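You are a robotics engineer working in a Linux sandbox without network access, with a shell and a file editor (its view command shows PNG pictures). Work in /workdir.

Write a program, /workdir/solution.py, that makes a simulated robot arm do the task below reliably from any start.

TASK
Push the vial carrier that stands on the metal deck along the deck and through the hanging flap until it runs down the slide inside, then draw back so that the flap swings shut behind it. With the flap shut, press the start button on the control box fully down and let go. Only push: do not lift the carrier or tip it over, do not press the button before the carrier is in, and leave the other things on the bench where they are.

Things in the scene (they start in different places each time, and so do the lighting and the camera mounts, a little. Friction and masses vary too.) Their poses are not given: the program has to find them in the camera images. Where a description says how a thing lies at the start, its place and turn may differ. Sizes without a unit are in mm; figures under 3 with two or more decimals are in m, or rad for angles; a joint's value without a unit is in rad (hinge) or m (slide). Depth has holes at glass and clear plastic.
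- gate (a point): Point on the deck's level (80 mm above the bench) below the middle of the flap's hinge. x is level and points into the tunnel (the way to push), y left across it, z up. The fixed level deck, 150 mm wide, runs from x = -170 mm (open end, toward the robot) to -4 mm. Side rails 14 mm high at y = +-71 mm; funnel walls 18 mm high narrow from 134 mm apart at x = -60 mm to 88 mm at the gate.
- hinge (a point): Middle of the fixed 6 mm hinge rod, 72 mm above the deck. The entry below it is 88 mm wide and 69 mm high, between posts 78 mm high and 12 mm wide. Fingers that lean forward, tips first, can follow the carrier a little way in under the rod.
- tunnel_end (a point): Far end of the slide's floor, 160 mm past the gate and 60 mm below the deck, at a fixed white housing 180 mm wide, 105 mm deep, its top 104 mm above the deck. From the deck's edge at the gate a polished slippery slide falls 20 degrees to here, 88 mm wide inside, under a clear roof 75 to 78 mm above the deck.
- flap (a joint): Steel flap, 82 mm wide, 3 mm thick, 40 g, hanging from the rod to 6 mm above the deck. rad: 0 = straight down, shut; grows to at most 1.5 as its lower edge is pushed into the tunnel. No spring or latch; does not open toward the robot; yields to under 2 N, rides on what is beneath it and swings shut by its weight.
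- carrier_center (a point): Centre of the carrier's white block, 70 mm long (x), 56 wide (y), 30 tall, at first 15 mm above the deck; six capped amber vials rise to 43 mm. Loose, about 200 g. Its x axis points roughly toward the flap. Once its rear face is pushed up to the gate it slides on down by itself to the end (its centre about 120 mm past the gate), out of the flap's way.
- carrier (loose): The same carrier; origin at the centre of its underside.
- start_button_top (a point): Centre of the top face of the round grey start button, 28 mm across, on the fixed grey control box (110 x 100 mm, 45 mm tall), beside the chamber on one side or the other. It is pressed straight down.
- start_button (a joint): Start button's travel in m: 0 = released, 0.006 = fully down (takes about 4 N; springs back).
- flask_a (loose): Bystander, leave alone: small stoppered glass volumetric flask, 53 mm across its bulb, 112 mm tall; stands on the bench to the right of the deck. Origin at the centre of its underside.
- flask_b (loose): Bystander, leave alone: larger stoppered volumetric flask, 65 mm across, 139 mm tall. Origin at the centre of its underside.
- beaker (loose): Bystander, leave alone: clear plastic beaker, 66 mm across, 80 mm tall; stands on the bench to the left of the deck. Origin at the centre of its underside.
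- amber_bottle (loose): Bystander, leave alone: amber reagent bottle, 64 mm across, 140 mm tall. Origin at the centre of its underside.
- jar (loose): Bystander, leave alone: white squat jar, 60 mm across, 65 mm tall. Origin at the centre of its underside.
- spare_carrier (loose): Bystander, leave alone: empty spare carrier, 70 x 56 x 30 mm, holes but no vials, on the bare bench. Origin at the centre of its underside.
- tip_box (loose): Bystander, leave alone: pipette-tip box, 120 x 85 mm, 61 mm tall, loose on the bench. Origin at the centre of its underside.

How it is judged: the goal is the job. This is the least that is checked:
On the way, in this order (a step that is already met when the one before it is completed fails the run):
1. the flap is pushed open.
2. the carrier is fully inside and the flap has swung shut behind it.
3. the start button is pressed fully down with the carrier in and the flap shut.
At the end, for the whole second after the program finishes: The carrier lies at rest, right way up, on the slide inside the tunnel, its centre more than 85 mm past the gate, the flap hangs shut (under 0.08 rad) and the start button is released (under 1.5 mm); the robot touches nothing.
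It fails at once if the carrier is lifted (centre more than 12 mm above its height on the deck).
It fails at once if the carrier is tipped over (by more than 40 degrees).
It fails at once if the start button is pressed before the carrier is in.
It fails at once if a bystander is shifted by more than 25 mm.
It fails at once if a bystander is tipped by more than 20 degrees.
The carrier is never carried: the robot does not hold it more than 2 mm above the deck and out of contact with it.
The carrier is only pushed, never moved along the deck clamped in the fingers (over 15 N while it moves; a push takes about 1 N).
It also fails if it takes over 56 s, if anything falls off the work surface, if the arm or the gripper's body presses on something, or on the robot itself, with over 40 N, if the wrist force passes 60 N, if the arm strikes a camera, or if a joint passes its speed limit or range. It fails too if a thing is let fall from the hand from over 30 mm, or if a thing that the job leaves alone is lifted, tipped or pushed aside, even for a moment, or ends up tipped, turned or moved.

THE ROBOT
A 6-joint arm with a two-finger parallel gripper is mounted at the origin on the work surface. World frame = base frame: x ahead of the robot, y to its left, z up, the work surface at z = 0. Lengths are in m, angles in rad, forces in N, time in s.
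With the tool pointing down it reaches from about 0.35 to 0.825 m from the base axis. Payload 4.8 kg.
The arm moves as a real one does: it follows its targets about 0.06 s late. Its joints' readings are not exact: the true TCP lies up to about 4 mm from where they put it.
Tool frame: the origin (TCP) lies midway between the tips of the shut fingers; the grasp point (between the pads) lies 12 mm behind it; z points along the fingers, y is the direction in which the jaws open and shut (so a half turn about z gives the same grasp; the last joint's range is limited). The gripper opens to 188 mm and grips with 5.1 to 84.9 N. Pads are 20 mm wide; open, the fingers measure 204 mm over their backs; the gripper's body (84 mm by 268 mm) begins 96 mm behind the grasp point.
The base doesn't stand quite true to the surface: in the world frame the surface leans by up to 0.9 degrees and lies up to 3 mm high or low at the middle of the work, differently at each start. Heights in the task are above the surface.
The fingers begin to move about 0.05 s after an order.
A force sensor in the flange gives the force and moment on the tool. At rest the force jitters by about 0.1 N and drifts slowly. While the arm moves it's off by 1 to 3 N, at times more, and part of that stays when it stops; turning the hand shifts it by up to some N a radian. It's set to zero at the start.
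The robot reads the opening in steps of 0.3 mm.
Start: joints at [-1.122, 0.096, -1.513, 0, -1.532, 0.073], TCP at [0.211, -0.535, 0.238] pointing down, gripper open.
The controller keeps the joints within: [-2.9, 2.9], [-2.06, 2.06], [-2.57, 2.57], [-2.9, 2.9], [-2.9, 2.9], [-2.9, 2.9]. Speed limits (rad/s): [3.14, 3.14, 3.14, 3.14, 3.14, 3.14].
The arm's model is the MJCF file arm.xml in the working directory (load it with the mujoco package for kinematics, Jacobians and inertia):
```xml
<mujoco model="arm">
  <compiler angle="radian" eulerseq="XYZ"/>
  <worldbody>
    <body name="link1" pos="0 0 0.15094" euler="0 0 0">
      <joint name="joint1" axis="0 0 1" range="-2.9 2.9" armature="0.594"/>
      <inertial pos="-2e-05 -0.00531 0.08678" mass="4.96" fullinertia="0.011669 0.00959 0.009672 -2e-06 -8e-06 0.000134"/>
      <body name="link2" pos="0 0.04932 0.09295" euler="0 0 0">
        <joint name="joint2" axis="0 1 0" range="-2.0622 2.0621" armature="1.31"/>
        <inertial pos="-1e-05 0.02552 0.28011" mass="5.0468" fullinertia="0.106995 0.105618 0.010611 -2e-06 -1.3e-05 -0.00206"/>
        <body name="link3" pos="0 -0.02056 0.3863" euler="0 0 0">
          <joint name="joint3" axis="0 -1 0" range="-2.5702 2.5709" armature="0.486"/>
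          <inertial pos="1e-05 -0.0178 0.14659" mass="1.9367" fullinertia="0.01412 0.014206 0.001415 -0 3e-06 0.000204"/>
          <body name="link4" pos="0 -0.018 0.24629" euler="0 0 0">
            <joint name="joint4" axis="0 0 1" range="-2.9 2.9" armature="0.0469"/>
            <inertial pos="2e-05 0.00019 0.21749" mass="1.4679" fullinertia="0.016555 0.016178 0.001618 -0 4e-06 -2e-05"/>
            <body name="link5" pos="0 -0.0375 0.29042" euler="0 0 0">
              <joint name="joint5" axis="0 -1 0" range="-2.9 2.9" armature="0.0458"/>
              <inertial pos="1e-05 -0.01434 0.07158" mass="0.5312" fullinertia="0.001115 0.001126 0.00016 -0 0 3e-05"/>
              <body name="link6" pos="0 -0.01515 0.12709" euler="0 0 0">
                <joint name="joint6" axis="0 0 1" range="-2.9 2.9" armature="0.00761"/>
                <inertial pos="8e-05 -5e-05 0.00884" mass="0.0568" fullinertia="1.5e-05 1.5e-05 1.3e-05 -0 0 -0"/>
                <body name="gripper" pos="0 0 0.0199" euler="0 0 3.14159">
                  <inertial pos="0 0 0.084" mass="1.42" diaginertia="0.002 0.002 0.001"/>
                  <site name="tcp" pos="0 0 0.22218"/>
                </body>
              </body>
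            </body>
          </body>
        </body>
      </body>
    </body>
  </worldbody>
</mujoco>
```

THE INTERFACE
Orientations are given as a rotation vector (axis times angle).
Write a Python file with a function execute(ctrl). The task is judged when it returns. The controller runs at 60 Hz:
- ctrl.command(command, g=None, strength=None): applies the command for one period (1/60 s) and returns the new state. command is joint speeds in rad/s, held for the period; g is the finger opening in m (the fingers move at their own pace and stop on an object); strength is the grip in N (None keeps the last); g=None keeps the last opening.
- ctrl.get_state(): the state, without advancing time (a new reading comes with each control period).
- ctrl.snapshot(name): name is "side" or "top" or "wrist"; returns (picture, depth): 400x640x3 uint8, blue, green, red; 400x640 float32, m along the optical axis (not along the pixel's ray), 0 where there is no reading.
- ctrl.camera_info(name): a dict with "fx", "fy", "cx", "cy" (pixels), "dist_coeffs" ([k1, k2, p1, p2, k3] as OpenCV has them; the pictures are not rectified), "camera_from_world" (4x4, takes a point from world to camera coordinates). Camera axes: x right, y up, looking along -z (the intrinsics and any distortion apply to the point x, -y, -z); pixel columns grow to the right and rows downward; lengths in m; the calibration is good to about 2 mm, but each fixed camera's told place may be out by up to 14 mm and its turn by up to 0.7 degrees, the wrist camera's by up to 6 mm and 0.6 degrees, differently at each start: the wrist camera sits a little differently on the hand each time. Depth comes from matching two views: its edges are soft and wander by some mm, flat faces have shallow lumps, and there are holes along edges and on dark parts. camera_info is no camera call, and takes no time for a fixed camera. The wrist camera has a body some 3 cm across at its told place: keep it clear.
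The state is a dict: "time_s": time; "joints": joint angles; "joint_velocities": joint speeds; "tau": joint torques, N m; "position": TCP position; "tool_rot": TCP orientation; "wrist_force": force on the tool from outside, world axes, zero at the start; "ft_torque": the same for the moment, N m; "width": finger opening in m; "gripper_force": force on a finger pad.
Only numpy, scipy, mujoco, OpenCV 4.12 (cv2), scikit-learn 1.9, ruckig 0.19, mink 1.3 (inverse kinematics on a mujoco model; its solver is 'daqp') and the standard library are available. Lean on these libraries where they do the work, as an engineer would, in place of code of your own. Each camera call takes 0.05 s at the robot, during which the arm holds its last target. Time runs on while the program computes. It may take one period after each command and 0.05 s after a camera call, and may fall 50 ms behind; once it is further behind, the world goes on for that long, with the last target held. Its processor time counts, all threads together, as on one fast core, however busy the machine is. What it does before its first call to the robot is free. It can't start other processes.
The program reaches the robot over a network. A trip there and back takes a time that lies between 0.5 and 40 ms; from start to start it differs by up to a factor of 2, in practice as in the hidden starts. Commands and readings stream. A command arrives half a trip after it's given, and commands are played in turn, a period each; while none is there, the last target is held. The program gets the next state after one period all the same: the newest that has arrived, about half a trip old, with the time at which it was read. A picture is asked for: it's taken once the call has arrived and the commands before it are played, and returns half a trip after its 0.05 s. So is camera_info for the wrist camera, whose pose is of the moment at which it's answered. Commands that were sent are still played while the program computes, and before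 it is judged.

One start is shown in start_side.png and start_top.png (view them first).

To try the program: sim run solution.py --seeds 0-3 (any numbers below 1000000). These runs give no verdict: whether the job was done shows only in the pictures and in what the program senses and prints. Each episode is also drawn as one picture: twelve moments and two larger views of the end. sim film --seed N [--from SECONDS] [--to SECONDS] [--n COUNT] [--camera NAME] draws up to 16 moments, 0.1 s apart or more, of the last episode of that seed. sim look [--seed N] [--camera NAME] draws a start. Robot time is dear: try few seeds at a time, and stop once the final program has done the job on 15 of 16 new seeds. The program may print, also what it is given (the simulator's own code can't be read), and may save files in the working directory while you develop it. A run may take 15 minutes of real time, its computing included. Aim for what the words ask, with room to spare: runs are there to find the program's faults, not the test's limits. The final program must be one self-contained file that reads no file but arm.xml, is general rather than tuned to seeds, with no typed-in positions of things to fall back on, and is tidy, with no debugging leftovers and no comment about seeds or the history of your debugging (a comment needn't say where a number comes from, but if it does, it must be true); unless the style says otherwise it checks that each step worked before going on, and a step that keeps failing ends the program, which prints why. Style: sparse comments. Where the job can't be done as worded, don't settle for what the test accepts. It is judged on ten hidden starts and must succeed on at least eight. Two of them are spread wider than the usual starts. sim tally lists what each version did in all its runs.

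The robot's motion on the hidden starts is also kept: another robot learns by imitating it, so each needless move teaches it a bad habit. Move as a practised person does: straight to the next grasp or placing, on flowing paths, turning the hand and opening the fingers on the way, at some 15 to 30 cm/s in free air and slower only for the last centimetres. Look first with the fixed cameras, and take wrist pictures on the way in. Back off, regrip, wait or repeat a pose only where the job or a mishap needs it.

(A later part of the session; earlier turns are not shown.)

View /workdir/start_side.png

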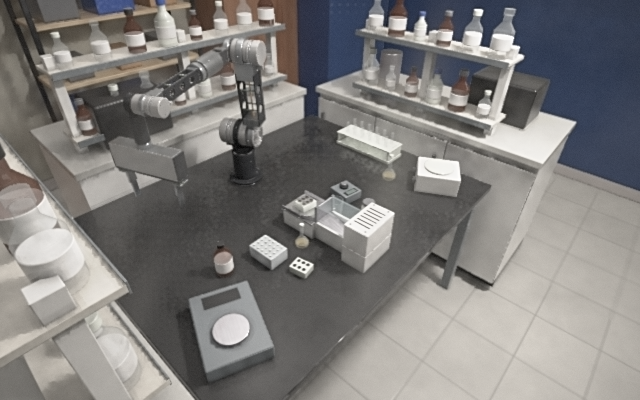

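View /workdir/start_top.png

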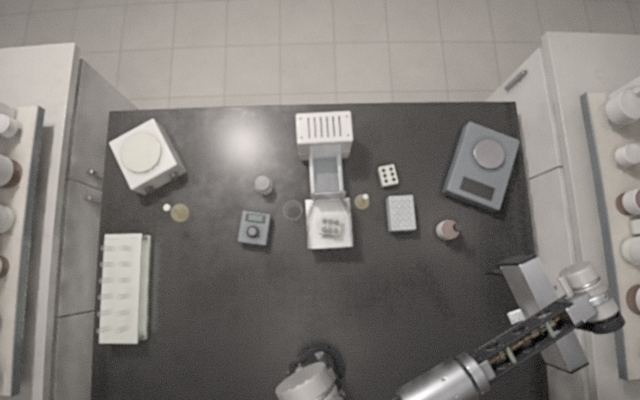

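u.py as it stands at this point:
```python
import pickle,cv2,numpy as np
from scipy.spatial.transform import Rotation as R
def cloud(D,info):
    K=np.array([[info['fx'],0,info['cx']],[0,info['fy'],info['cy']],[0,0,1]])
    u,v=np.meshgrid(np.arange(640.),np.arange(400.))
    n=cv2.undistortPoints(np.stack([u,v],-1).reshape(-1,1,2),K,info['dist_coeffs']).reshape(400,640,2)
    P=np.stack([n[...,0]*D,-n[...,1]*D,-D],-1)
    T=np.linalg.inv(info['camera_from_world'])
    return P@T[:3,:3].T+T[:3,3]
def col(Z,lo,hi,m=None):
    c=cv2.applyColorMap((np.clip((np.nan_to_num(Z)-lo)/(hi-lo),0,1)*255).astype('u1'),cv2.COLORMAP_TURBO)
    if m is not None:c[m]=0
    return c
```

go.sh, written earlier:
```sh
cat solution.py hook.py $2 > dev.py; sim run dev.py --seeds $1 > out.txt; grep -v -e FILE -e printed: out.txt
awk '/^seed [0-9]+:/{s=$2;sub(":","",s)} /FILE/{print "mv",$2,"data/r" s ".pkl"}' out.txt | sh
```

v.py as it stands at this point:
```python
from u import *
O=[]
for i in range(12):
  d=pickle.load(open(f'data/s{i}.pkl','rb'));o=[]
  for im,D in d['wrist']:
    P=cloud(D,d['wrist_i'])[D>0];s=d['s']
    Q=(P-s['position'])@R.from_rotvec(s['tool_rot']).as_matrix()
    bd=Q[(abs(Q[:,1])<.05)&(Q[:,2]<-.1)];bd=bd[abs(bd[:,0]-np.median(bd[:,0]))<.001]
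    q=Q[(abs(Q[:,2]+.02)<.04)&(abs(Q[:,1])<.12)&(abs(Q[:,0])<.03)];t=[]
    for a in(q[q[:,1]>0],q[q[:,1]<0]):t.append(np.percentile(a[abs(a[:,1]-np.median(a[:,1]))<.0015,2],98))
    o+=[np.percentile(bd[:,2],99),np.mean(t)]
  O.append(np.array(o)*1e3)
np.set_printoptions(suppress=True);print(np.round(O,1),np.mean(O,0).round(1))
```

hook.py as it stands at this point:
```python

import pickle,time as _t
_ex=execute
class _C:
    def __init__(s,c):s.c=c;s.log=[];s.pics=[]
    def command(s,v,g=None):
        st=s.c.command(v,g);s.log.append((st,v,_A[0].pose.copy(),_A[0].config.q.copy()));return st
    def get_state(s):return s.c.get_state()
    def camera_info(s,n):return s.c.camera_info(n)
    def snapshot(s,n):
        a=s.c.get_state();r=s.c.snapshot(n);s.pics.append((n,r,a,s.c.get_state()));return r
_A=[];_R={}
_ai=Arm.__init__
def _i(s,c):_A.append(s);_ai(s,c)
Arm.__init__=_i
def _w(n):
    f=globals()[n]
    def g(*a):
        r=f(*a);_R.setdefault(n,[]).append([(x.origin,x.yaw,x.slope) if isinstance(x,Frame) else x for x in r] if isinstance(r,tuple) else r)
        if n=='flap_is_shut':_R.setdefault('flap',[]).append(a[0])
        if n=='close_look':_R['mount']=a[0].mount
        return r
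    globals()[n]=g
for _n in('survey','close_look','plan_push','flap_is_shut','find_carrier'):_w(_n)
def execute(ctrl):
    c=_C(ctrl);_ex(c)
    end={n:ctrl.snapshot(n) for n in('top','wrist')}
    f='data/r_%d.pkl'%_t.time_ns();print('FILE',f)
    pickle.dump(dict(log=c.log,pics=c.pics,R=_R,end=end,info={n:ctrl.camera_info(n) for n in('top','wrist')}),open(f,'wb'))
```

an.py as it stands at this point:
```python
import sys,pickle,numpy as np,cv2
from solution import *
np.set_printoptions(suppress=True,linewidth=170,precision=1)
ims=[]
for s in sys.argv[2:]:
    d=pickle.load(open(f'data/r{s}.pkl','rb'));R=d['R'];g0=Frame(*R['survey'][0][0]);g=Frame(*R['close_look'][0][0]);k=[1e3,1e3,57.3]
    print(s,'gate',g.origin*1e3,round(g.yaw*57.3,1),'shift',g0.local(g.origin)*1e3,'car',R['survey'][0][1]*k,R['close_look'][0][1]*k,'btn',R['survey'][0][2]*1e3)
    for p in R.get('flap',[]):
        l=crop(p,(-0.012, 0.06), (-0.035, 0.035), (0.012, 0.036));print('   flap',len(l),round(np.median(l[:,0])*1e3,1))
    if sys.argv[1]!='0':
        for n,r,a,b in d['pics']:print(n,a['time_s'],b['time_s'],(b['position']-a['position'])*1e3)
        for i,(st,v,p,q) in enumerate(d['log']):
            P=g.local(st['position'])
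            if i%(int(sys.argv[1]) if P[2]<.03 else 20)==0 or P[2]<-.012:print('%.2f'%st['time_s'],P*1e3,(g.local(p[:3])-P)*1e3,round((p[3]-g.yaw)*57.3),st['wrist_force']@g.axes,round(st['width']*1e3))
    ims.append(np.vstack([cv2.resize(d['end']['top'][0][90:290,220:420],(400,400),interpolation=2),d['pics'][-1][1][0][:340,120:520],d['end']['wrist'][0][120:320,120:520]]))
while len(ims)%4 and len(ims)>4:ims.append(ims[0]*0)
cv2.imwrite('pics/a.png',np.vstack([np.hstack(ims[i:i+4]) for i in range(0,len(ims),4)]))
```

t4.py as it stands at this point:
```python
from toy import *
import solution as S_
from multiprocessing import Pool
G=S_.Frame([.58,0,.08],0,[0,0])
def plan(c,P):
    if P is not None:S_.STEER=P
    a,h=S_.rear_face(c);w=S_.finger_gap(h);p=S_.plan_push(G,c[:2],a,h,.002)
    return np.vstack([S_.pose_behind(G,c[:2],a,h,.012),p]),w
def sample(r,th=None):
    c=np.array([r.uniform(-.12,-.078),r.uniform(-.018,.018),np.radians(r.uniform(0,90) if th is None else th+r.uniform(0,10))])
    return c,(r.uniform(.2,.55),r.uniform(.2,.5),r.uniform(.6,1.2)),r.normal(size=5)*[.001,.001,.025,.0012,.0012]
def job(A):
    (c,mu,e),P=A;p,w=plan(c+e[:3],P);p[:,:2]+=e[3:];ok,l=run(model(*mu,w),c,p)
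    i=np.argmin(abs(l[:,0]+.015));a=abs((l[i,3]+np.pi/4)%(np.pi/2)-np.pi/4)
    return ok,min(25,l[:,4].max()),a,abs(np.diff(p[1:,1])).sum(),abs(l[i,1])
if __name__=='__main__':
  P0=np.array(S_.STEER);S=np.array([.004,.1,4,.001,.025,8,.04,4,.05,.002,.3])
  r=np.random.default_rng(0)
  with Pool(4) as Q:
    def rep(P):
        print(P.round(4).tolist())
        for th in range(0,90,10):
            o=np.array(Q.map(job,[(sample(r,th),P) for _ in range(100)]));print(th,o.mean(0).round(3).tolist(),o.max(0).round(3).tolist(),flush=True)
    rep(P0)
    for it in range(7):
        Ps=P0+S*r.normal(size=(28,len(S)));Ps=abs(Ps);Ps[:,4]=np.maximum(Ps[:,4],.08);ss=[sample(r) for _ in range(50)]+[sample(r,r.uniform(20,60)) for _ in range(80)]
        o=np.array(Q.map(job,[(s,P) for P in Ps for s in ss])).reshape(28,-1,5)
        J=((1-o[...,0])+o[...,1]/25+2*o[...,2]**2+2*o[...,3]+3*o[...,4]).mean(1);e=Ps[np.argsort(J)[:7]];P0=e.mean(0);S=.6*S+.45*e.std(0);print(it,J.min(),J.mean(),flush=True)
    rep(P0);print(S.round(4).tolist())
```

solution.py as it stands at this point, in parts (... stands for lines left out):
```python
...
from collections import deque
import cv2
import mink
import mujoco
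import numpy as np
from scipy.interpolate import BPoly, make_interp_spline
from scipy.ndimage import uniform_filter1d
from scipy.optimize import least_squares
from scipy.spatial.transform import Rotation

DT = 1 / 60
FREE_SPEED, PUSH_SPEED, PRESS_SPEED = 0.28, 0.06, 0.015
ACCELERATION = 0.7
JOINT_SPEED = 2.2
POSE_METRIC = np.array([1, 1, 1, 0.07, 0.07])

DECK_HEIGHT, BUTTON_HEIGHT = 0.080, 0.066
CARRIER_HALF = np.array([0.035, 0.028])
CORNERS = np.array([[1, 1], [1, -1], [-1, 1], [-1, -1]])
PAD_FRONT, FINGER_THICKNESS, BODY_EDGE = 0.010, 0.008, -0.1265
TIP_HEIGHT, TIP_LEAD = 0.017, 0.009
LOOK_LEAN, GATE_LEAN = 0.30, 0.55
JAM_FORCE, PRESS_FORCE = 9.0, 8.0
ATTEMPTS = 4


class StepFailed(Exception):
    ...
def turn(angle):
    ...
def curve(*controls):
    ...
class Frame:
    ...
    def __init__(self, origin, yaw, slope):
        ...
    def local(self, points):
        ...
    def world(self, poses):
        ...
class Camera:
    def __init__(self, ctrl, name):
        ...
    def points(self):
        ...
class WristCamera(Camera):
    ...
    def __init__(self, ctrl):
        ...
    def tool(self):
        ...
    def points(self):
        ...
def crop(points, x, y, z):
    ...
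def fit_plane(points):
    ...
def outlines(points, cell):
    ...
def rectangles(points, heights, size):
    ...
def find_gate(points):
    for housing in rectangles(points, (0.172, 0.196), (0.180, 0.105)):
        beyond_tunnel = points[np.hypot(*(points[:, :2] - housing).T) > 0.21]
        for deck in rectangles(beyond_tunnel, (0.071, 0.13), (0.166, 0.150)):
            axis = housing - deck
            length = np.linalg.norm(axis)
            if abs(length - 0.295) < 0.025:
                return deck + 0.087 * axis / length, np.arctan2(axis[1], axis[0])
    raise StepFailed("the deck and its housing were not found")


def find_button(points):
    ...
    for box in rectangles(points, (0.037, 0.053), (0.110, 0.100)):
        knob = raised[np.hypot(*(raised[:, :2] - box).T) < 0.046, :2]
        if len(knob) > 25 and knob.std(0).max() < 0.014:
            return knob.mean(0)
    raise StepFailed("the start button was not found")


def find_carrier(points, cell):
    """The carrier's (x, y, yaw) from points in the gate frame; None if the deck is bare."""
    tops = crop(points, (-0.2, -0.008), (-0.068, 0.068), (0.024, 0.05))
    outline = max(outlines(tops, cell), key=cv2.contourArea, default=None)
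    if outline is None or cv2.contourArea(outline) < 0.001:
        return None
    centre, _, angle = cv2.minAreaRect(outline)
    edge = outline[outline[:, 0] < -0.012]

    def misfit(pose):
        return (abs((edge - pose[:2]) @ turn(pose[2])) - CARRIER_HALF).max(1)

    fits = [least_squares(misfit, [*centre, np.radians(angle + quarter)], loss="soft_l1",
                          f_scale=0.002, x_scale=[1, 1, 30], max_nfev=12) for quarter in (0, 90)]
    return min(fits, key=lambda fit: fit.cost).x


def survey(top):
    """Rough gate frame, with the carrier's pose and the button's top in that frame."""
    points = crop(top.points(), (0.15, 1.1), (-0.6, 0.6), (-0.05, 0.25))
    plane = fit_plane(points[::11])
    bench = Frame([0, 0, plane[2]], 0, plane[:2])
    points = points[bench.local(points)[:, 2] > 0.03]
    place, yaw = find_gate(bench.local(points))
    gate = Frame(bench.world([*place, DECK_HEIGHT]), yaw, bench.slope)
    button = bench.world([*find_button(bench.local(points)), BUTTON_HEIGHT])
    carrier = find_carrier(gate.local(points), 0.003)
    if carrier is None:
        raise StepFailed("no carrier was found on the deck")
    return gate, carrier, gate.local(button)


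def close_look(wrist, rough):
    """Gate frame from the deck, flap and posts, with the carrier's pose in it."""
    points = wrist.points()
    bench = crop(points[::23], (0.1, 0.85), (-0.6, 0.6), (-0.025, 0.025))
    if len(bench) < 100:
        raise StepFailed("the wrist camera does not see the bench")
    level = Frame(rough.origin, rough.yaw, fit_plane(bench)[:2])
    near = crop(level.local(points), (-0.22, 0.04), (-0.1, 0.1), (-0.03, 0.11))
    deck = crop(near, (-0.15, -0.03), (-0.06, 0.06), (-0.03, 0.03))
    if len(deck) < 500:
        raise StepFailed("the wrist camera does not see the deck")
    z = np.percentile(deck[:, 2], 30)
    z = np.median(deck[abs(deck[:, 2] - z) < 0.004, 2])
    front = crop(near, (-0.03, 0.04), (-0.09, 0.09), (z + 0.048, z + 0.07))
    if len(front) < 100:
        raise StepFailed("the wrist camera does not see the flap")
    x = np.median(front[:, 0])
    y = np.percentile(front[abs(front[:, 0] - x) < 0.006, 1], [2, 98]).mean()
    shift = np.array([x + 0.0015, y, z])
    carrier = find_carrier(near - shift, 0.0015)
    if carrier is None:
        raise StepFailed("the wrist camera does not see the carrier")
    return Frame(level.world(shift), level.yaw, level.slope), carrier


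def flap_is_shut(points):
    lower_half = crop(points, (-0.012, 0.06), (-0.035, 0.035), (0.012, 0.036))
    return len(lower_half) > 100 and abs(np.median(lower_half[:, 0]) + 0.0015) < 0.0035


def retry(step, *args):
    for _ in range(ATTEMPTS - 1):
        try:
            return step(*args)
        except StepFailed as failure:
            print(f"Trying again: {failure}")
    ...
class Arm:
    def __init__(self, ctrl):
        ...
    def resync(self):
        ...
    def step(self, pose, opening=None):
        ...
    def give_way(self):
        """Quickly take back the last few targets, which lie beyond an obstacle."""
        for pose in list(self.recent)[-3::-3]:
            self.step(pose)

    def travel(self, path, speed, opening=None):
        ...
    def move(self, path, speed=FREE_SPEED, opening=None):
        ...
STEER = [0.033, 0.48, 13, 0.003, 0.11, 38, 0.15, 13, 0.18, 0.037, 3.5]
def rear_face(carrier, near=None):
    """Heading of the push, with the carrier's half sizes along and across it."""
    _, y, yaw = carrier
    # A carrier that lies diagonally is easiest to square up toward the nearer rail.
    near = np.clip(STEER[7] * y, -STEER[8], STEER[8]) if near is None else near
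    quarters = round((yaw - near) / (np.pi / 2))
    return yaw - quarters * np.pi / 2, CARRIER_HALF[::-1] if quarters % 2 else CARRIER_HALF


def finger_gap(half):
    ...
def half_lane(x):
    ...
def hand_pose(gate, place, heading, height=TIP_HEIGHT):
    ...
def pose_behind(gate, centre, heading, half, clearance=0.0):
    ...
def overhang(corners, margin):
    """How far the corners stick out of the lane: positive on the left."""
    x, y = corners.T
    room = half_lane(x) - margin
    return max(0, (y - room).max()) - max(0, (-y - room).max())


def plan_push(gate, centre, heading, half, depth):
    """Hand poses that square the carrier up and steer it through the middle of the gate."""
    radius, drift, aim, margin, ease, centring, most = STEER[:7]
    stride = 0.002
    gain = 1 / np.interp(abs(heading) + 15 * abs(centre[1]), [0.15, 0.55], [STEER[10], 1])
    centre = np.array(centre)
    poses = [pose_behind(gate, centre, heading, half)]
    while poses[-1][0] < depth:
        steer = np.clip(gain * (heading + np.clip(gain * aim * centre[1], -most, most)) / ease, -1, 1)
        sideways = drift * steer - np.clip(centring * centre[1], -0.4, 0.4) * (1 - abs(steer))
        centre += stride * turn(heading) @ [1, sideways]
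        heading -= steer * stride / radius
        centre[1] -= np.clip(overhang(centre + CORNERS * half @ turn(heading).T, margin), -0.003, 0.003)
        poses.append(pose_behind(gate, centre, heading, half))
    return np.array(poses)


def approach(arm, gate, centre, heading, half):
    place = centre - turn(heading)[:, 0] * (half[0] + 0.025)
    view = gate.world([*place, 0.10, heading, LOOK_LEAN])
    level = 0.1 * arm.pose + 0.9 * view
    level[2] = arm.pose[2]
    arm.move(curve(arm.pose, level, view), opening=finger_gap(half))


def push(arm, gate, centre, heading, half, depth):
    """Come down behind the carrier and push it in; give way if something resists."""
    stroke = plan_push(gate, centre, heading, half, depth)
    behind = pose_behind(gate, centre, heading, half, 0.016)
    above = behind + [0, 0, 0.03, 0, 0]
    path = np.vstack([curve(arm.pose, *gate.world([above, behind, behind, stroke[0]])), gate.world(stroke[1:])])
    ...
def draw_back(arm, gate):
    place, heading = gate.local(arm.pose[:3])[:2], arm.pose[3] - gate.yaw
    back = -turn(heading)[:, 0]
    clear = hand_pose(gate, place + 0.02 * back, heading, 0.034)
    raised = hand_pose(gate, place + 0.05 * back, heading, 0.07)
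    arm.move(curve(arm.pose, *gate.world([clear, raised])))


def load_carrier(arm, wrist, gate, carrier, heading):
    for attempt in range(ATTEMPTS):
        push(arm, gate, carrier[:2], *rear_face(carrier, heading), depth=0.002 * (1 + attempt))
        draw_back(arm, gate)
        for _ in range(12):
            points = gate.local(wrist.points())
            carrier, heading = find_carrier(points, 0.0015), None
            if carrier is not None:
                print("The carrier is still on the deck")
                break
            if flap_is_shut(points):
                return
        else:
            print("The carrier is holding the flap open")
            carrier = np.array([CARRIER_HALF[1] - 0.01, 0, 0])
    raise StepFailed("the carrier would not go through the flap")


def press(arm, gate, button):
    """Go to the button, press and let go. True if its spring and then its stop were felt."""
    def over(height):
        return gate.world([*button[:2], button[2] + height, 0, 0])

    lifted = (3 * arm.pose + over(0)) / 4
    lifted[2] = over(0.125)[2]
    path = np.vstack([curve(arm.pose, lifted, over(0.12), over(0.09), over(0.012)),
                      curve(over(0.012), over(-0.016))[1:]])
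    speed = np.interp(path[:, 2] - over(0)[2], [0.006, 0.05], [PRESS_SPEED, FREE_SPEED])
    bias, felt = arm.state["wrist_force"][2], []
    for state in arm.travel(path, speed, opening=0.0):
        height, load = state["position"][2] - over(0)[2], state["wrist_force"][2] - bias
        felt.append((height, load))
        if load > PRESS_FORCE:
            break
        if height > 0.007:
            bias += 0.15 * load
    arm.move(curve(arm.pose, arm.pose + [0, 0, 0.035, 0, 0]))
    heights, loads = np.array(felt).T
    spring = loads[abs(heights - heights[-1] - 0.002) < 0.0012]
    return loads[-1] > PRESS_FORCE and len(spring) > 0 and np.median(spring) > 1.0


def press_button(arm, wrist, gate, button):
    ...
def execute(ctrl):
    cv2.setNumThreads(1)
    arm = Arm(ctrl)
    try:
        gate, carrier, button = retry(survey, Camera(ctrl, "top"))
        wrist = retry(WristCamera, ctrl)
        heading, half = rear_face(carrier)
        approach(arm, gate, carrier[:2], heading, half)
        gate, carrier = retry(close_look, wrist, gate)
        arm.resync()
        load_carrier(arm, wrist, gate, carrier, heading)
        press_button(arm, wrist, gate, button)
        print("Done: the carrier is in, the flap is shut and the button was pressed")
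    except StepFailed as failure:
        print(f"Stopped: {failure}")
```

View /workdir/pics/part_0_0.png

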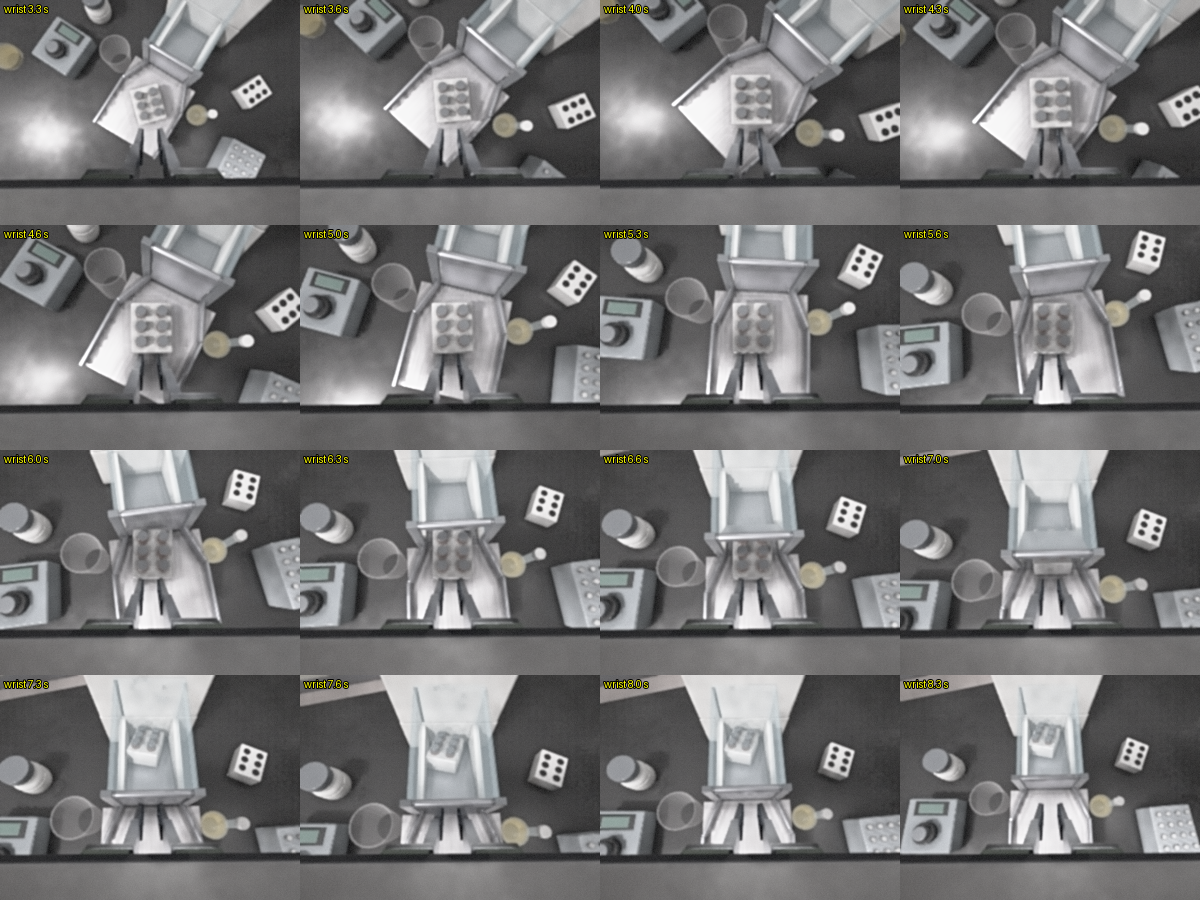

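```bash
cd /workdir; python - <<'E'
import re
s=open('solution.py').read()
s=re.sub(r"STEER = \[.*\]\n\n\n","",s)
s=s.replace("np.clip(STEER[7] * y, -STEER[8], STEER[8])","np.clip(8 * y, -0.16, 0.16)").replace("STEER[9]","0.035").replace("STEER[10]","3.6")
s=s.replace("    radius, drift, aim, margin, ease, centring, most = STEER[:7]\n    stride = 0.002\n","    stride, turning_radius = 0.002, 0.034\n")
s=s.replace("""        steer = np.clip(gain * (heading + np.clip(gain * aim * centre[1], -most, most)) / ease, -1, 1)
        sideways = drift * steer - np.clip(centring * centre[1], -0.4, 0.4) * (1 - abs(steer))
""","""        aim = np.clip(-12 * gain * centre[1], -0.16, 0.16)
        steer = np.clip(gain * (heading - aim) / 0.17, -1, 1)
        sideways = 0.36 * steer - np.clip(50 * centre[1], -0.4, 0.4) * (1 - abs(steer))
""").replace("stride / radius","stride / turning_radius").replace(".T, margin), -0.003",".T, 0.003), -0.003")
s=s.replace("""    centre, _, angle = cv2.minAreaRect(outline)
""","")
a=s.index("    fits = [least_squares");b=s.index("def survey")
s=s[:a]+"""    guess = min((np.r_[outline.mean(0), yaw] for yaw in np.arange(0, np.pi, 0.1)),
                key=lambda pose: misfit(pose).std())
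    return least_squares(misfit, guess, loss="soft_l1", f_scale=0.002, x_scale=[1, 1, 30], max_nfev=15).x


"""+s[b:]
open('solution.py','w').write(s)
E
cat > v.py <<'E'
from solution import *
import pickle
np.set_printoptions(suppress=True,precision=1)
class F:
    def __init__(s,d,k):s.d=d;s.k=k
    def camera_info(s,n):return s.d[n+'_i']
    def snapshot(s,n):return s.d[n][s.k]
for i in range(12):
    d=pickle.load(open(f'data/s{i}.pkl','rb'))
    for k in(0,1):
        g,c,b=survey(Camera(F(d,k),'top'));print(i,g.origin*1e3,round(g.yaw*57.3,1),c*[1e3,1e3,57.3],b*1e3)
E
python v.py
```

```text
0 [600.8  52.3  89. ] -14.7 [-86.6  -6.7  52.1] [-83.3 245.1 -14. ]
0 [602.9  52.8  89.1] -14.5 [-88.7  -6.3  43.6] [-84.5 244.5 -14. ]
1 [597.9  46.9  76.1] 13.3 [-112.5   -0.5   -0.3] [ -89.  -248.5  -14. ]
1 [596.4  47.8  76.2] 13.7 [-111.2   -3.1    2.9] [ -89.6 -247.   -14. ]
2 [561.4 -62.8  68. ] -6.8 [-99.   -0.7  10.6] [-101.1  251.9  -14. ]
2 [563. -63.  68.] -6.9 [-99.3  -0.4  11.2] [-104.  254.  -14.]
3 [ 544.4 -129.9   87.2] -11.1 [-98.5   8.8 165.9] [-108.7 -243.4  -14. ]
3 [ 544.3 -131.1   87.2] -11.5 [-98.3  10.4 170.1] [-106.1 -241.4  -14. ]
4 [590.5 -74.1  70.6] -13.1 [-98.6  -4.6 162.1] [ -88.2 -240.3  -14. ]
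4 [590.4 -73.9  70.6] -12.9 [-97.9  -5.1 185.2] [ -90.9 -238.2  -14. ]
5 [576.2   6.4  83.4] 2.7 [-115.6   -2.   172.9] [-109.5  254.   -14. ]
5 [577.6   6.3  83.4] 2.7 [-118.5   -1.2  164.7] [-110.1  252.9  -14. ]
6 [547.2  36.7  83.8] -2.9 [-82.1   3.7 174.1] [-113.2  236.9  -14. ]
6 [546.7  35.9  83.8] -2.9 [-80.5   5.2 177.6] [-113.6  236.8  -14. ]
7 [576.4  81.   87.1] 8.1 [-86.8  -3.3 169.2] [ -87.1 -256.3  -14. ]
7 [576.7  81.2  87. ] 8.2 [-91.   -1.6   1.8] [ -88.5 -257.6  -14. ]
8 [583.1  93.5  79.6] -7.7 [-101.8   -2.5   97.7] [-81.3 245.1 -14. ]
8 [584.1  93.7  79.7] -7.9 [-101.8   -1.5  100.2] [-82.6 246.2 -14. ]
9 [568.8  -7.6  81.4] 7.1 [-94.3 -16.8 165.3] [-106.  -240.7  -14. ]
9 [569.   -9.5  81.5] 7.0 [-94.7 -13.9 163. ] [-107.  -238.7  -14. ]
10 [622.3 -67.   78.8] -10.5 [-100.     1.6   78.7] [-114.5  252.6  -14. ]
10 [621.8 -67.8  78.6] -10.3 [-98.9   2.5  80. ] [-116.2  253.   -14. ]
11 [571.2  46.4  74. ] -13.5 [-102.2    3.6   39. ] [-95.1 243.7 -14. ]
11 [572.3  45.8  74.1] -13.7 [-103.5    1.2   36.2] [-99.4 244.6 -14. ]
```

```bash
cd /workdir; cat > v2.py <<'E'
import pickle,numpy as np
exec(open('v.py').read().split('for i in')[0])
src=open('solution.py').read()
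hull=lambda s:s.replace("    edge = outline[outline[:, 0] < -0.012]","    hull = cv2.convexHull(outline)\n    edge = np.array([p for p in outline if p[0] < -0.012 and cv2.pointPolygonTest(hull, p.tolist(), True) < cell])")
V={'base':src,'c4':src.replace("points), 0.003)","points), 0.004)"),'hull':hull(src),'t21':src.replace("(0.024, 0.05)","(0.021, 0.05)"),'t21h':hull(src.replace("(0.024, 0.05)","(0.021, 0.05)")),'t16':src.replace("(0.024, 0.05)","(0.016, 0.05)"),'t18c':src.replace("(0.024, 0.05)","(0.018, 0.05)").replace("points), 0.003)","points), 0.0035)")}
for n,s in V.items():
    G={};exec(s,G);o=[]
    for i in range(12):
        d=pickle.load(open(f'data/s{i}.pkl','rb'));o.append([(G['survey'](G['Camera'](F(d,k),'top'))[1][2]*57.3+50)%180-50 for k in(0,1)])
    o=np.array(o);print(n,np.diff(o).std().round(1),o.round().astype(int).tolist())
E
python v2.py
```

```text
base 8.3 [[52, 44], [0, 3], [11, 11], [-14, -10], [-18, 5], [-7, -15], [-6, -2], [-11, 2], [98, 100], [-15, -17], [79, 80], [39, 36]]
c4 9.4 [[66, 39], [1, 7], [5, 10], [-13, -11], [-4, -9], [-6, -17], [4, -3], [-6, -2], [109, 102], [-18, -9], [76, 82], [41, 40]]
hull 11.8 [[63, 35], [0, 3], [-1, 9], [-13, -10], [-18, 6], [-7, -13], [-2, -2], [-3, 2], [98, 101], [-14, -18], [84, 80], [42, 30]]
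t21 3.0 [[46, 48], [1, 2], [7, 9], [-12, -12], [-7, -11], [-7, -14], [-1, -2], [2, 2], [103, 104], [-16, -12], [78, 80], [41, 37]]
t21h 3.7 [[35, 44], [1, 2], [11, 8], [-12, -11], [-13, -13], [-2, -8], [0, -2], [3, 5], [101, 100], [-15, -13], [78, 80], [40, 37]]
t16 2.8 [[44, 44], [2, -3], [7, 8], [-13, -13], [-10, -9], [-9, -12], [-6, -3], [-1, 5], [105, 108], [-16, -13], [79, 77], [40, 37]]
t18c 2.5 [[46, 43], [-1, 0], [9, 10], [-15, -12], [-9, -9], [-9, -12], [-4, -3], [-2, -1], [103, 108], [-16, -14], [78, 75], [38, 38]]
```

```bash
cd /workdir; python - <<'E'
s=open('solution.py').read()
s=s.replace("def find_carrier(points, cell):","def find_carrier(points, cell=0.0015, above=0.024):").replace("(0.024, 0.05)","(above, 0.05)").replace("points), 0.003)","points), cell=0.0035, above=0.019)").replace("near - shift, 0.0015)","near - shift)").replace("find_carrier(points, 0.0015)","find_carrier(points)").replace("0.28, 0.06, 0.015","0.28, 0.07, 0.018")
open('solution.py','w').write(s)
h=open('hook.py').read().replace("def g(*a):\n        r=f(*a)","def g(*a,**k):\n        r=f(*a,**k)");open('hook.py','w').write(h)
a=open('an.py').read().replace("    if sys.argv[1]","""    P=g.local(np.array([l[0]['position'] for l in d['log']]));Fo=np.array([l[0]['wrist_force'] for l in d['log']]);m=(abs(P[:,1])<.07)&(P[:,2]<.03);J=np.array([l[0]['joints'] for l in d['log']])
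    bias=Fo[m][0].copy();mx=0
    for f in Fo[m]:mx=max(mx,np.linalg.norm(f-bias));bias+=(f-bias)/60
    print('   min z %.1f max load %.1f bottom %.1f j3 %.2f j5 %.2f'%(P[m,2].min()*1e3,mx,P[:,2].min()*1e3,J[:,2].min(),J[:,4].max()),'snap %.3f'%(d['pics'][2][3]['time_s']-d['pics'][2][2]['time_s']))
    if sys.argv[1]""");open('an.py','w').write(a)
E
sh go.sh 8-11; python an.py 0 8 9 10 11
```

View /workdir/pics/a.png

```text
seed 8: ran (11.29 s, 0.1 s of it while the program computed)
  peaks (forces smoothed over 0.04 s; joint_speed as a share of its limit): {'wrist_N': 7.79, 'joint_speed': 0.25}
    Done: the carrier is in, the flap is shut and the button was pressed
seed 9: ran (11.15 s, 0.05 s of it while the program computed)
  peaks (forces smoothed over 0.04 s; joint_speed as a share of its limit): {'wrist_N': 7.23, 'joint_speed': 0.41}
    Done: the carrier is in, the flap is shut and the button was pressed
seed 10: ran (11.2 s, 0.05 s of it while the program computed)
  peaks (forces smoothed over 0.04 s; joint_speed as a share of its limit): {'wrist_N': 9.96, 'joint_speed': 0.23}
    Done: the carrier is in, the flap is shut and the button was pressed
seed 11: ran (12.12 s, 0.05 s of it while the program computed)
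  peaks (forces smoothed over 0.04 s; joint_speed as a share of its limit): {'wrist_N': 8.61, 'joint_speed': 0.44}
    Done: the carrier is in, the flap is shut and the button was pressed
seed 8 drawn, picture: /workdir/pics/film_19_8.png
seed 9 drawn, picture: /workdir/pics/film_19_9.png
seed 10 drawn, picture: /workdir/pics/film_19_10.png
seed 11 drawn, picture: /workdir/pics/film_19_11.png
4 run
8 gate [570.2  90.   81. ] 8.2 shift [-6.1  9.8 -6. ] car [-89.9  -3.  175.4] [-84.1  -3.5 177.2] btn [ -88.5 -255.9  -14. ]
   flap 452 -1.7
   min z 12.9 max load 2.4 bottom -18.0 j3 -2.37 j5 -0.64 snap 0.050
9 gate [552.1 -12.3  81.1] 7.1 shift [-17.2  -2.6  -0.5] car [-94.9 -16.  164.1] [-89.9 -15.7 168.5] btn [-106.  -240.7  -14. ]
   flap 470 -2.3
   min z 12.6 max load 3.0 bottom -17.8 j3 -2.42 j5 -0.68 snap 0.050
10 gate [619.4 -63.4  81.8] -10.5 shift [-3.5  3.   3. ] car [-99.8   1.4  82.7] [-94.2  -1.   79.8] btn [-114.5  252.6  -14. ]
   flap 480 -1.9
   min z 13.1 max load 2.4 bottom -20.9 j3 -2.26 j5 -0.63 snap 0.050
11 gate [580.8  47.3  80.7] -13.5 shift [9.1 3.1 6.8] car [-101.9    4.7   39.4] [-95.5   5.   36. ] btn [-95.1 243.7 -14. ]
   flap 424 -2.9
   min z 12.3 max load 4.8 bottom -19.4 j3 -2.34 j5 -0.71 snap 0.050
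```

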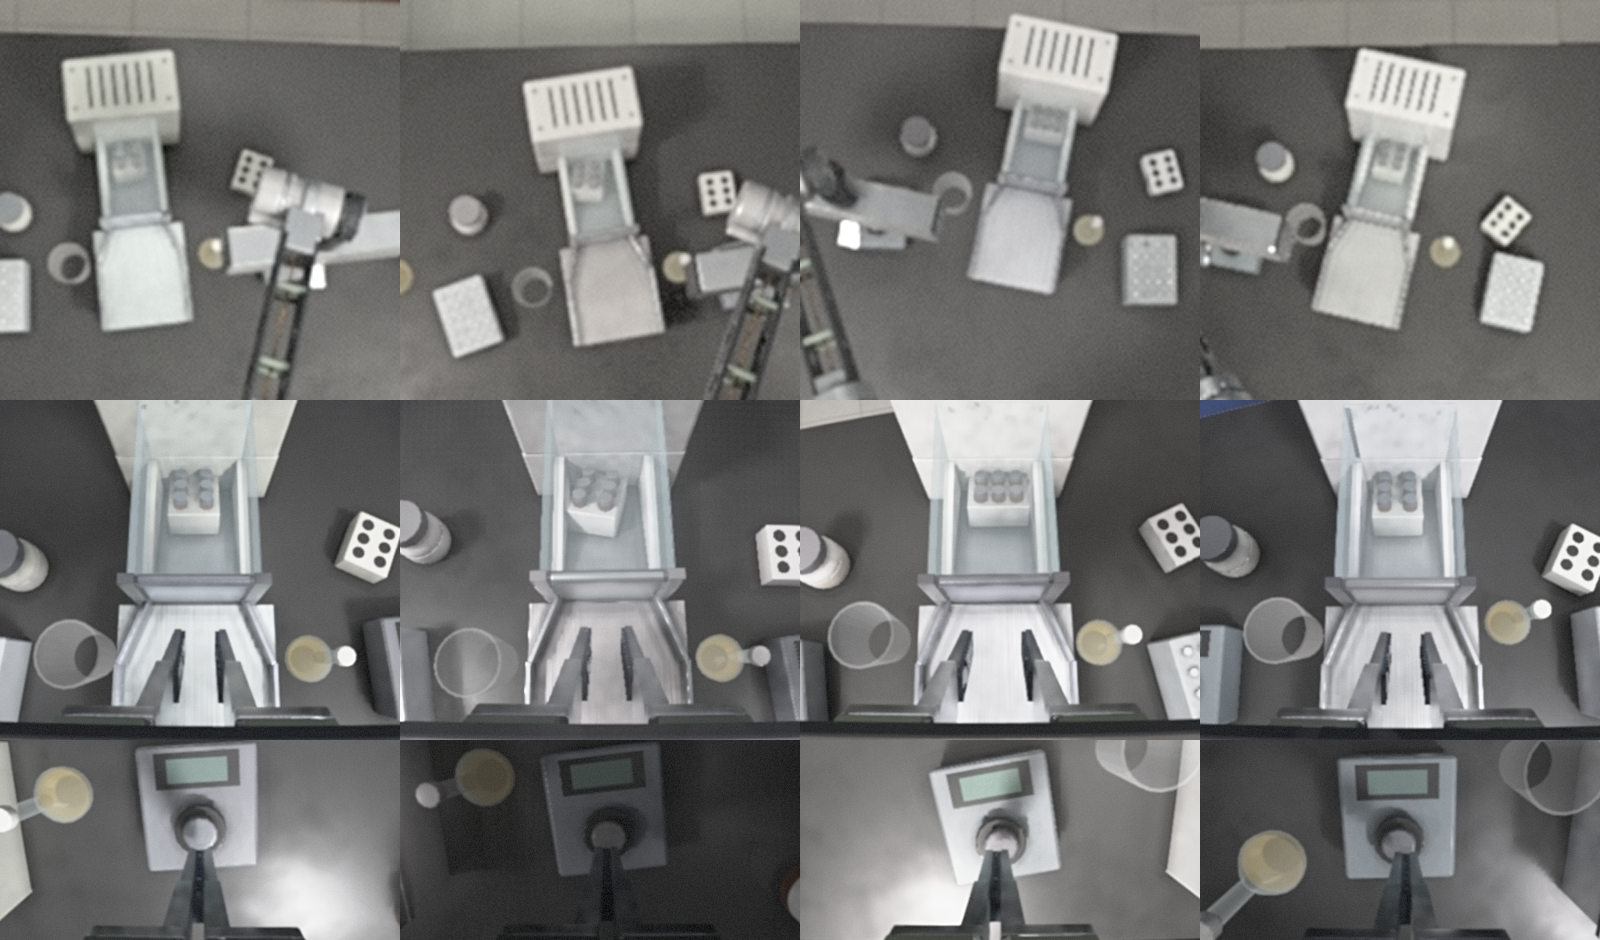

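```bash
cd /workdir; python - <<'E'
s=open('solution.py').read()
s=s.replace("deck + 0.087 *","deck + 0.082 *")
a=s.index("def flap_is_shut");b=s.index("def retry")
s=s[:a]+'''def flap_is_shut(points):
    x, _, z = crop(points, (-0.012, 0.06), (-0.035, 0.035), (0.012, 0.062)).T
    return len(x) > 200 and np.percentile(x, 90) < 0.006 and abs(np.polyfit(z, x, 1)[0]) < 0.07


'''+s[b:]
open('solution.py','w').write(s)
a=open('an.py').read().replace("(0.012, 0.036));print('   flap',len(l),","(0.012, 0.062));print('   flap',len(l),np.polyfit(l[:,2],l[:,0],1)[0].round(3),")
a=a.replace("    if sys.argv[1]","""    import u
    e=d['log'][-1][0];D=d['end']['wrist'][1];T=np.eye(4);T[:3,:3]=Rotation.from_rotvec(e['tool_rot']).as_matrix();T[:3,3]=e['position'];W=g.local(u.cloud(D,{**d['info']['wrist'],'camera_from_world':np.linalg.inv(T@R['mount'])})[D>0])-P[P[:,2].argmin()]
    W=crop(W,(-.03,.03),(-.03,.03),(0,.01));print('   button vs press',np.array([np.percentile(W[:,0],99)-.0135,np.percentile(W[:,1],[1,99]).mean()])*1e3)
    if sys.argv[1]""");open('an.py','w').write(a)
E
python an.py 0 0 1 8 9 10 11 | grep -e flap -e button
cat > f1.py <<'E'
_pp=plan_push;_n=[0]
def plan_push(gate,centre,heading,half,depth):
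    _n[0]+=1
    if _n[0]>1:return _pp(gate,centre,heading,half,depth)
    p=pose_behind(gate,centre,heading,half)
    return np.array([hand_pose(gate,[x,np.interp(x,[p[0],-.05],[p[1],-.017])],np.interp(x,[p[0],-.05],[heading,.55])) for x in np.linspace(p[0],0,60)])
_pb=press_button
def press_button(a,w,g,b):_pb(a,w,g,b+[.0,.027,0])
E
cat > f2.py <<'E'
_pp=plan_push;_n=[0]
def plan_push(gate,centre,heading,half,depth):
    _n[0]+=1
    return _pp(gate,centre,heading,half,{1:-.07,2:-.04}.get(_n[0],depth))
E
sh go.sh 0 f1.py; sh go.sh 3 f2.py; python an.py 0 0 3; python -c "
import pickle
for s in (0,3):print(pickle.load(open(f'data/r{s}.pkl','rb'))['R']['find_carrier'])"
```

```text
   flap 1014 -0.008 -1.4
   button vs press [-1.1  0.8]
   flap 1006 -0.01 -2.5
   button vs press [ 2.  -4.1]
   flap 1012 -0.01 -1.7
   button vs press [11.1  0.8]
   flap 1063 -0.002 -2.3
   button vs press [ 6.4 -0.5]
   flap 1026 0.004 -1.8
   button vs press [ 0.6 -0.9]
   flap 864 -0.009 -2.9
   button vs press [3.2 4.2]
seed 0: ran (17.63 s)
  peaks (forces smoothed over 0.04 s; joint_speed as a share of its limit): {'wrist_N': 9.74, 'joint_speed': 0.9}
    The push met resistance
    The carrier is still on the deck
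    The button was not felt; looking for it from above
    Done: the carrier is in, the flap is shut and the button was pressed
seed 0 drawn, picture: /workdir/pics/film_20_0.png
1 run
seed 3: ran (12.65 s)
  peaks (forces smoothed over 0.04 s; joint_speed as a share of its limit): {'wrist_N': 7.64, 'joint_speed': 0.26}
    The carrier is still on the deck
    Done: the carrier is in, the flap is shut and the button was pressed
seed 3 drawn, picture: /workdir/pics/film_21_3.png
1 run
0 gate [588.4  56.9  84.8] -14.7 shift [-8.2  1.3 -4.3] car [-81.2  -4.3  44.5] [-81.7  -6.4  47.5] btn [-78.3 245.1 -14. ]
   flap 914 -0.013 -2.1
   min z 13.0 max load 15.6 bottom -26.1 j3 -2.28 j5 -0.72 snap 0.050
   button vs press [ -1.3 -18.3]
3 gate [571.1  18.6  79.4] 2.7 shift [ 0.4 12.5 -3.9] car [-109.5   -3.   171.3] [-111.6   -2.3  171.8] btn [-104.5  254.   -14. ]
   flap 1566 0.005 -1.9
   min z 12.6 max load 3.3 bottom -20.9 j3 -2.42 j5 -0.75 snap 0.050
   button vs press [ 0.3 -2.8]
[array([-0.08117435, -0.0042695 ,  0.77658232]), array([-0.08166478, -0.00644702,  0.82899455]), array([-0.02940734, -0.01157729,  1.6693948 ]), None]
[array([-0.10946357, -0.00300517,  2.98933742]), array([-1.11612207e-01, -2.30624828e-03,  2.99793069e+00]), array([-0.02578744,  0.00129266,  0.01420851]), None]
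```

```bash
cd /workdir; python - <<'E'
import pickle,numpy as np
np.set_printoptions(suppress=True,linewidth=170,precision=2)
L=pickle.load(open('data/r0.pkl','rb'))['log'];i=np.argmax([abs(l[0]['joint_velocities']).max() for l in L])
for st,v,p,q in L[i-8:i+8]:print('%.2f'%st['time_s'],v,st['joint_velocities'],st['wrist_force'])
s=open('solution.py').read()
a=s.index("def load_carrier");b=s.index("def press(")
s=s[:a]+'''def carrier_left_outside(wrist, gate):
    """The carrier's pose if it is still on the deck; None once the flap has shut behind it."""
    for _ in range(30):
        points = gate.local(wrist.points())
        carrier = find_carrier(points)
        if carrier is not None or flap_is_shut(points):
            return carrier
    raise StepFailed("the flap did not swing shut")


def load_carrier(arm, wrist, gate, carrier, heading):
    for _ in range(ATTEMPTS):
        push(arm, gate, carrier[:2], *rear_face(carrier, heading))
        draw_back(arm, gate)
        carrier, heading = carrier_left_outside(wrist, gate), None
        if carrier is None:
            return
        print("The carrier is still on the deck")
    raise StepFailed("the carrier would not go through the flap")


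'''+s[b:]
s=s.replace("half, depth)","half)").replace("< depth:","< PUSH_END:").replace("TIP_HEIGHT, TIP_LEAD = 0.017, 0.009","TIP_HEIGHT, TIP_LEAD, PUSH_END = 0.017, 0.009, 0.001").replace("JOINT_SPEED = 2.2","JOINT_SPEED = 1.6")
s=s.replace('''        """Quickly take back the last few targets, which lie beyond an obstacle."""
        for pose in list(self.recent)[-3::-3]:
            self.step(pose)
''','''        """Quickly take back the last few millimetres, whose targets lie beyond an obstacle."""
        for pose in np.linspace(self.pose, np.r_[self.recent[0][:3], self.pose[3:]], 6):
            self.step(pose)
''').replace("maxlen=12","maxlen=9")
open('solution.py','w').write(s)
f=open('f1.py').read().replace(",depth","").split("_pb=")[0];open('f1.py','w').write(f)
t=open('t4.py').read().replace("a,h,.002)","a,h)").replace("P0=np.array(S_.STEER)","P0=np.zeros(1)").replace("    for it in range(7):","    exit()\n    for it in range(7):");open('t4.py','w').write(t)
E
OMP_NUM_THREADS=1 python t4.py; sh go.sh 0 f1.py; python an.py 0 0
```

```text
5.34 [-0.37 -0.09 -0.03  0.56  0.23 -1.44] [-0.34 -0.12 -0.04  0.58  0.17 -1.39] [-12.11  -0.05   1.8 ]
5.36 [ 0.57  0.13  0.04 -0.85 -0.35  2.2 ] [-0.34 -0.12 -0.03  0.6   0.16 -1.4 ] [-15.97   1.62   5.45]
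5.38 [ 0.57  0.15  0.06 -0.83 -0.38  2.2 ] [-0.16 -0.06 -0.01  0.18  0.02 -0.16] [-17.11   4.86   4.53]
5.39 [ 0.56  0.17  0.07 -0.81 -0.4   2.2 ] [-0.07  0.04 -0.   -0.23  0.05  0.3 ] [-6.39 -5.8  -0.69]
5.41 [ 0.56  0.19  0.09 -0.78 -0.42  2.2 ] [ 0.    0.06  0.   -0.51 -0.07  1.58] [-7.56  2.38 -5.32]
5.42 [ 0.56  0.21  0.12 -0.76 -0.45  2.2 ] [ 0.31  0.07 -0.   -1.01 -0.37  2.35] [ -2.19 -12.53  -3.73]
5.44 [ 0.56  0.25  0.15 -0.73 -0.49  2.2 ] [ 0.53  0.1   0.   -0.93 -0.32  1.4 ] [ -6.22 -13.21  -0.81]
5.46 [ 0.48  0.24  0.16 -0.58 -0.47  1.88] [ 0.53  0.15  0.08 -0.31 -0.34  2.29] [-3.88 -8.12  0.36]
5.47 [ 0.   -0.01  0.01  0.03 -0.04 -0.02] [ 0.62  0.21  0.07 -0.63 -0.43  2.83] [-9.02  4.94 -3.95]
5.49 [ 0.01 -0.03  0.    0.02 -0.05 -0.01] [ 0.56  0.18  0.05 -0.39 -0.29  0.64] [-5.04 -5.51 -1.5 ]
5.51 [ 0.01 -0.05  0.01  0.03 -0.07 -0.02] [ 0.5   0.09  0.01 -0.23 -0.2   0.85] [-5.59 -2.38 -4.24]
5.53 [ 0.02 -0.06  0.01  0.04 -0.1  -0.03] [ 0.18 -0.    0.    0.16 -0.04  0.51] [-8.81 11.29 -5.02]
5.54 [ 0.02 -0.08  0.01  0.05 -0.13 -0.03] [ 0.   -0.01  0.01 -0.19 -0.18  0.57] [-5.99  5.73 -4.  ]
5.56 [ 0.03 -0.1   0.02  0.07 -0.16 -0.04] [-0.07 -0.    0.03 -0.13 -0.17  0.35] [-6.65 -2.69 -1.76]
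5.58 [ 0.04 -0.12  0.02  0.08 -0.2  -0.05] [-0.1  -0.    0.03 -0.01 -0.12 -0.11] [-5.23 -2.59 -1.86]
5.59 [ 0.04 -0.14  0.03  0.1  -0.23 -0.06] [-0.09 -0.02  0.01  0.02 -0.14 -0.05] [-5.57 -1.49 -2.87]
[0.0]
0 [1.0, 2.629, 0.001, 0.011, 0.003] [1.0, 6.408, 0.009, 0.026, 0.007]
10 [1.0, 2.3, 0.002, 0.026, 0.003] [1.0, 5.914, 0.019, 0.057, 0.009]
20 [1.0, 2.434, 0.003, 0.041, 0.003] [1.0, 5.955, 0.043, 0.071, 0.009]
30 [1.0, 2.586, 0.011, 0.059, 0.003] [1.0, 5.68, 0.057, 0.088, 0.009]
40 [1.0, 2.607, 0.017, 0.076, 0.003] [1.0, 21.785, 0.064, 0.094, 0.009]
50 [1.0, 2.327, 0.007, 0.055, 0.003] [1.0, 5.659, 0.034, 0.093, 0.008]
60 [0.99, 2.163, 0.007, 0.036, 0.006] [1.0, 6.729, 0.42, 0.063, 0.286]
70 [1.0, 2.348, 0.002, 0.023, 0.003] [1.0, 6.278, 0.024, 0.051, 0.007]
80 [1.0, 2.396, 0.002, 0.012, 0.003] [1.0, 5.381, 0.018, 0.027, 0.008]
seed 0: ran (13.72 s)
  peaks (forces smoothed over 0.04 s; joint_speed as a share of its limit): {'wrist_N': 10.35, 'joint_speed': 0.44}
    The push met resistance
    The carrier is still on the deck
    Done: the carrier is in, the flap is shut and the button was pressed
seed 0 drawn, picture: /workdir/pics/film_22_0.png
1 run
0 gate [588.4  56.9  84.8] -14.7 shift [-8.2  1.3 -4.3] car [-81.2  -4.3  44.5] [-81.7  -6.4  47.5] btn [-78.3 245.1 -14. ]
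   flap 985 -0.0 -2.2
   min z 14.2 max load 17.6 bottom -21.6 j3 -2.28 j5 -0.73 snap 0.050
   button vs press [-8.2  0.8]
```

```bash
cd /workdir; python - <<'E'
s=open('solution.py').read()
s=s.replace('''def close_look(wrist, rough):
    """Gate frame from the deck, flap and posts, with the carrier's pose in it."""''','''def refine_button(points, button):
    """Centre the estimate on the button's top face, if the whole of it is in view."""
    top = crop(points - button, (-0.03, 0.03), (-0.03, 0.03), (-0.004, 0.006))
    for outline in outlines(top, 0.0015):
        centre, sides, _ = cv2.minAreaRect(outline)
        if 0.02 < min(sides) and max(sides) < 0.034:
            return button + [*centre, np.median(top[:, 2])]
    return button


def close_look(wrist, rough, button):
    """Gate frame from the deck, flap and posts, with the carrier's pose and the button's top in it."""''')
s=s.replace("    return Frame(level.world(shift), level.yaw, level.slope), carrier\n","    gate = Frame(level.world(shift), level.yaw, level.slope)\n    return gate, carrier, refine_button(gate.local(points), button)\n").replace("gate, carrier = retry(close_look, wrist, gate)","gate, carrier, button = retry(close_look, wrist, gate, button)")
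open('solution.py','w').write(s)
from solution import *
import u,pickle
np.set_printoptions(suppress=True,precision=1)
for k in(0,1,3,8,9,10,11):
    d=pickle.load(open(f'data/r{k}.pkl','rb'));R=d['R']
    def W(D,e):
        T=np.eye(4);T[:3,:3]=Rotation.from_rotvec(e['tool_rot']).as_matrix();T[:3,3]=e['position'];return u.cloud(D,{**d['info']['wrist'],'camera_from_world':np.linalg.inv(T@R['mount'])})[D>0.23]
    g=Frame(*R['close_look'][0][0]);b=R['survey'][0][2];b2=refine_button(g.local(W(d['pics'][2][1][1],d['pics'][2][3])),b)
    w=crop(g.local(W(d['end']['wrist'][1],d['log'][-1][0]))-b2,(-.03,.03),(-.03,.03),(-.004,.006))
    print(k,(b2-b)*1e3,np.array([np.percentile(w[:,0],99)-.0135,np.percentile(w[:,1],[1,99]).mean(),np.median(w[:,2])])*1e3)
E
```

```text
0 [0. 0. 0.] [-6.5 -0.5 -1.7]
1 [ 2.4 -3.8  0.5] [-0.5  0.7  2.3]
3 [ 1.7 -1.5  0.6] [-1.  -0.6 -2. ]
8 [10.2 -0.4  0.6] [ 1.  -1.3  0.9]
9 [ 6.  -3.8  0.7] [-0.4 -0.   0.6]
10 [ 2.8 -3.6  0.4] [-1.3  1.6 -1.8]
11 [8.8 3.3 0.7] [-4.3  1.6  0.1]
```

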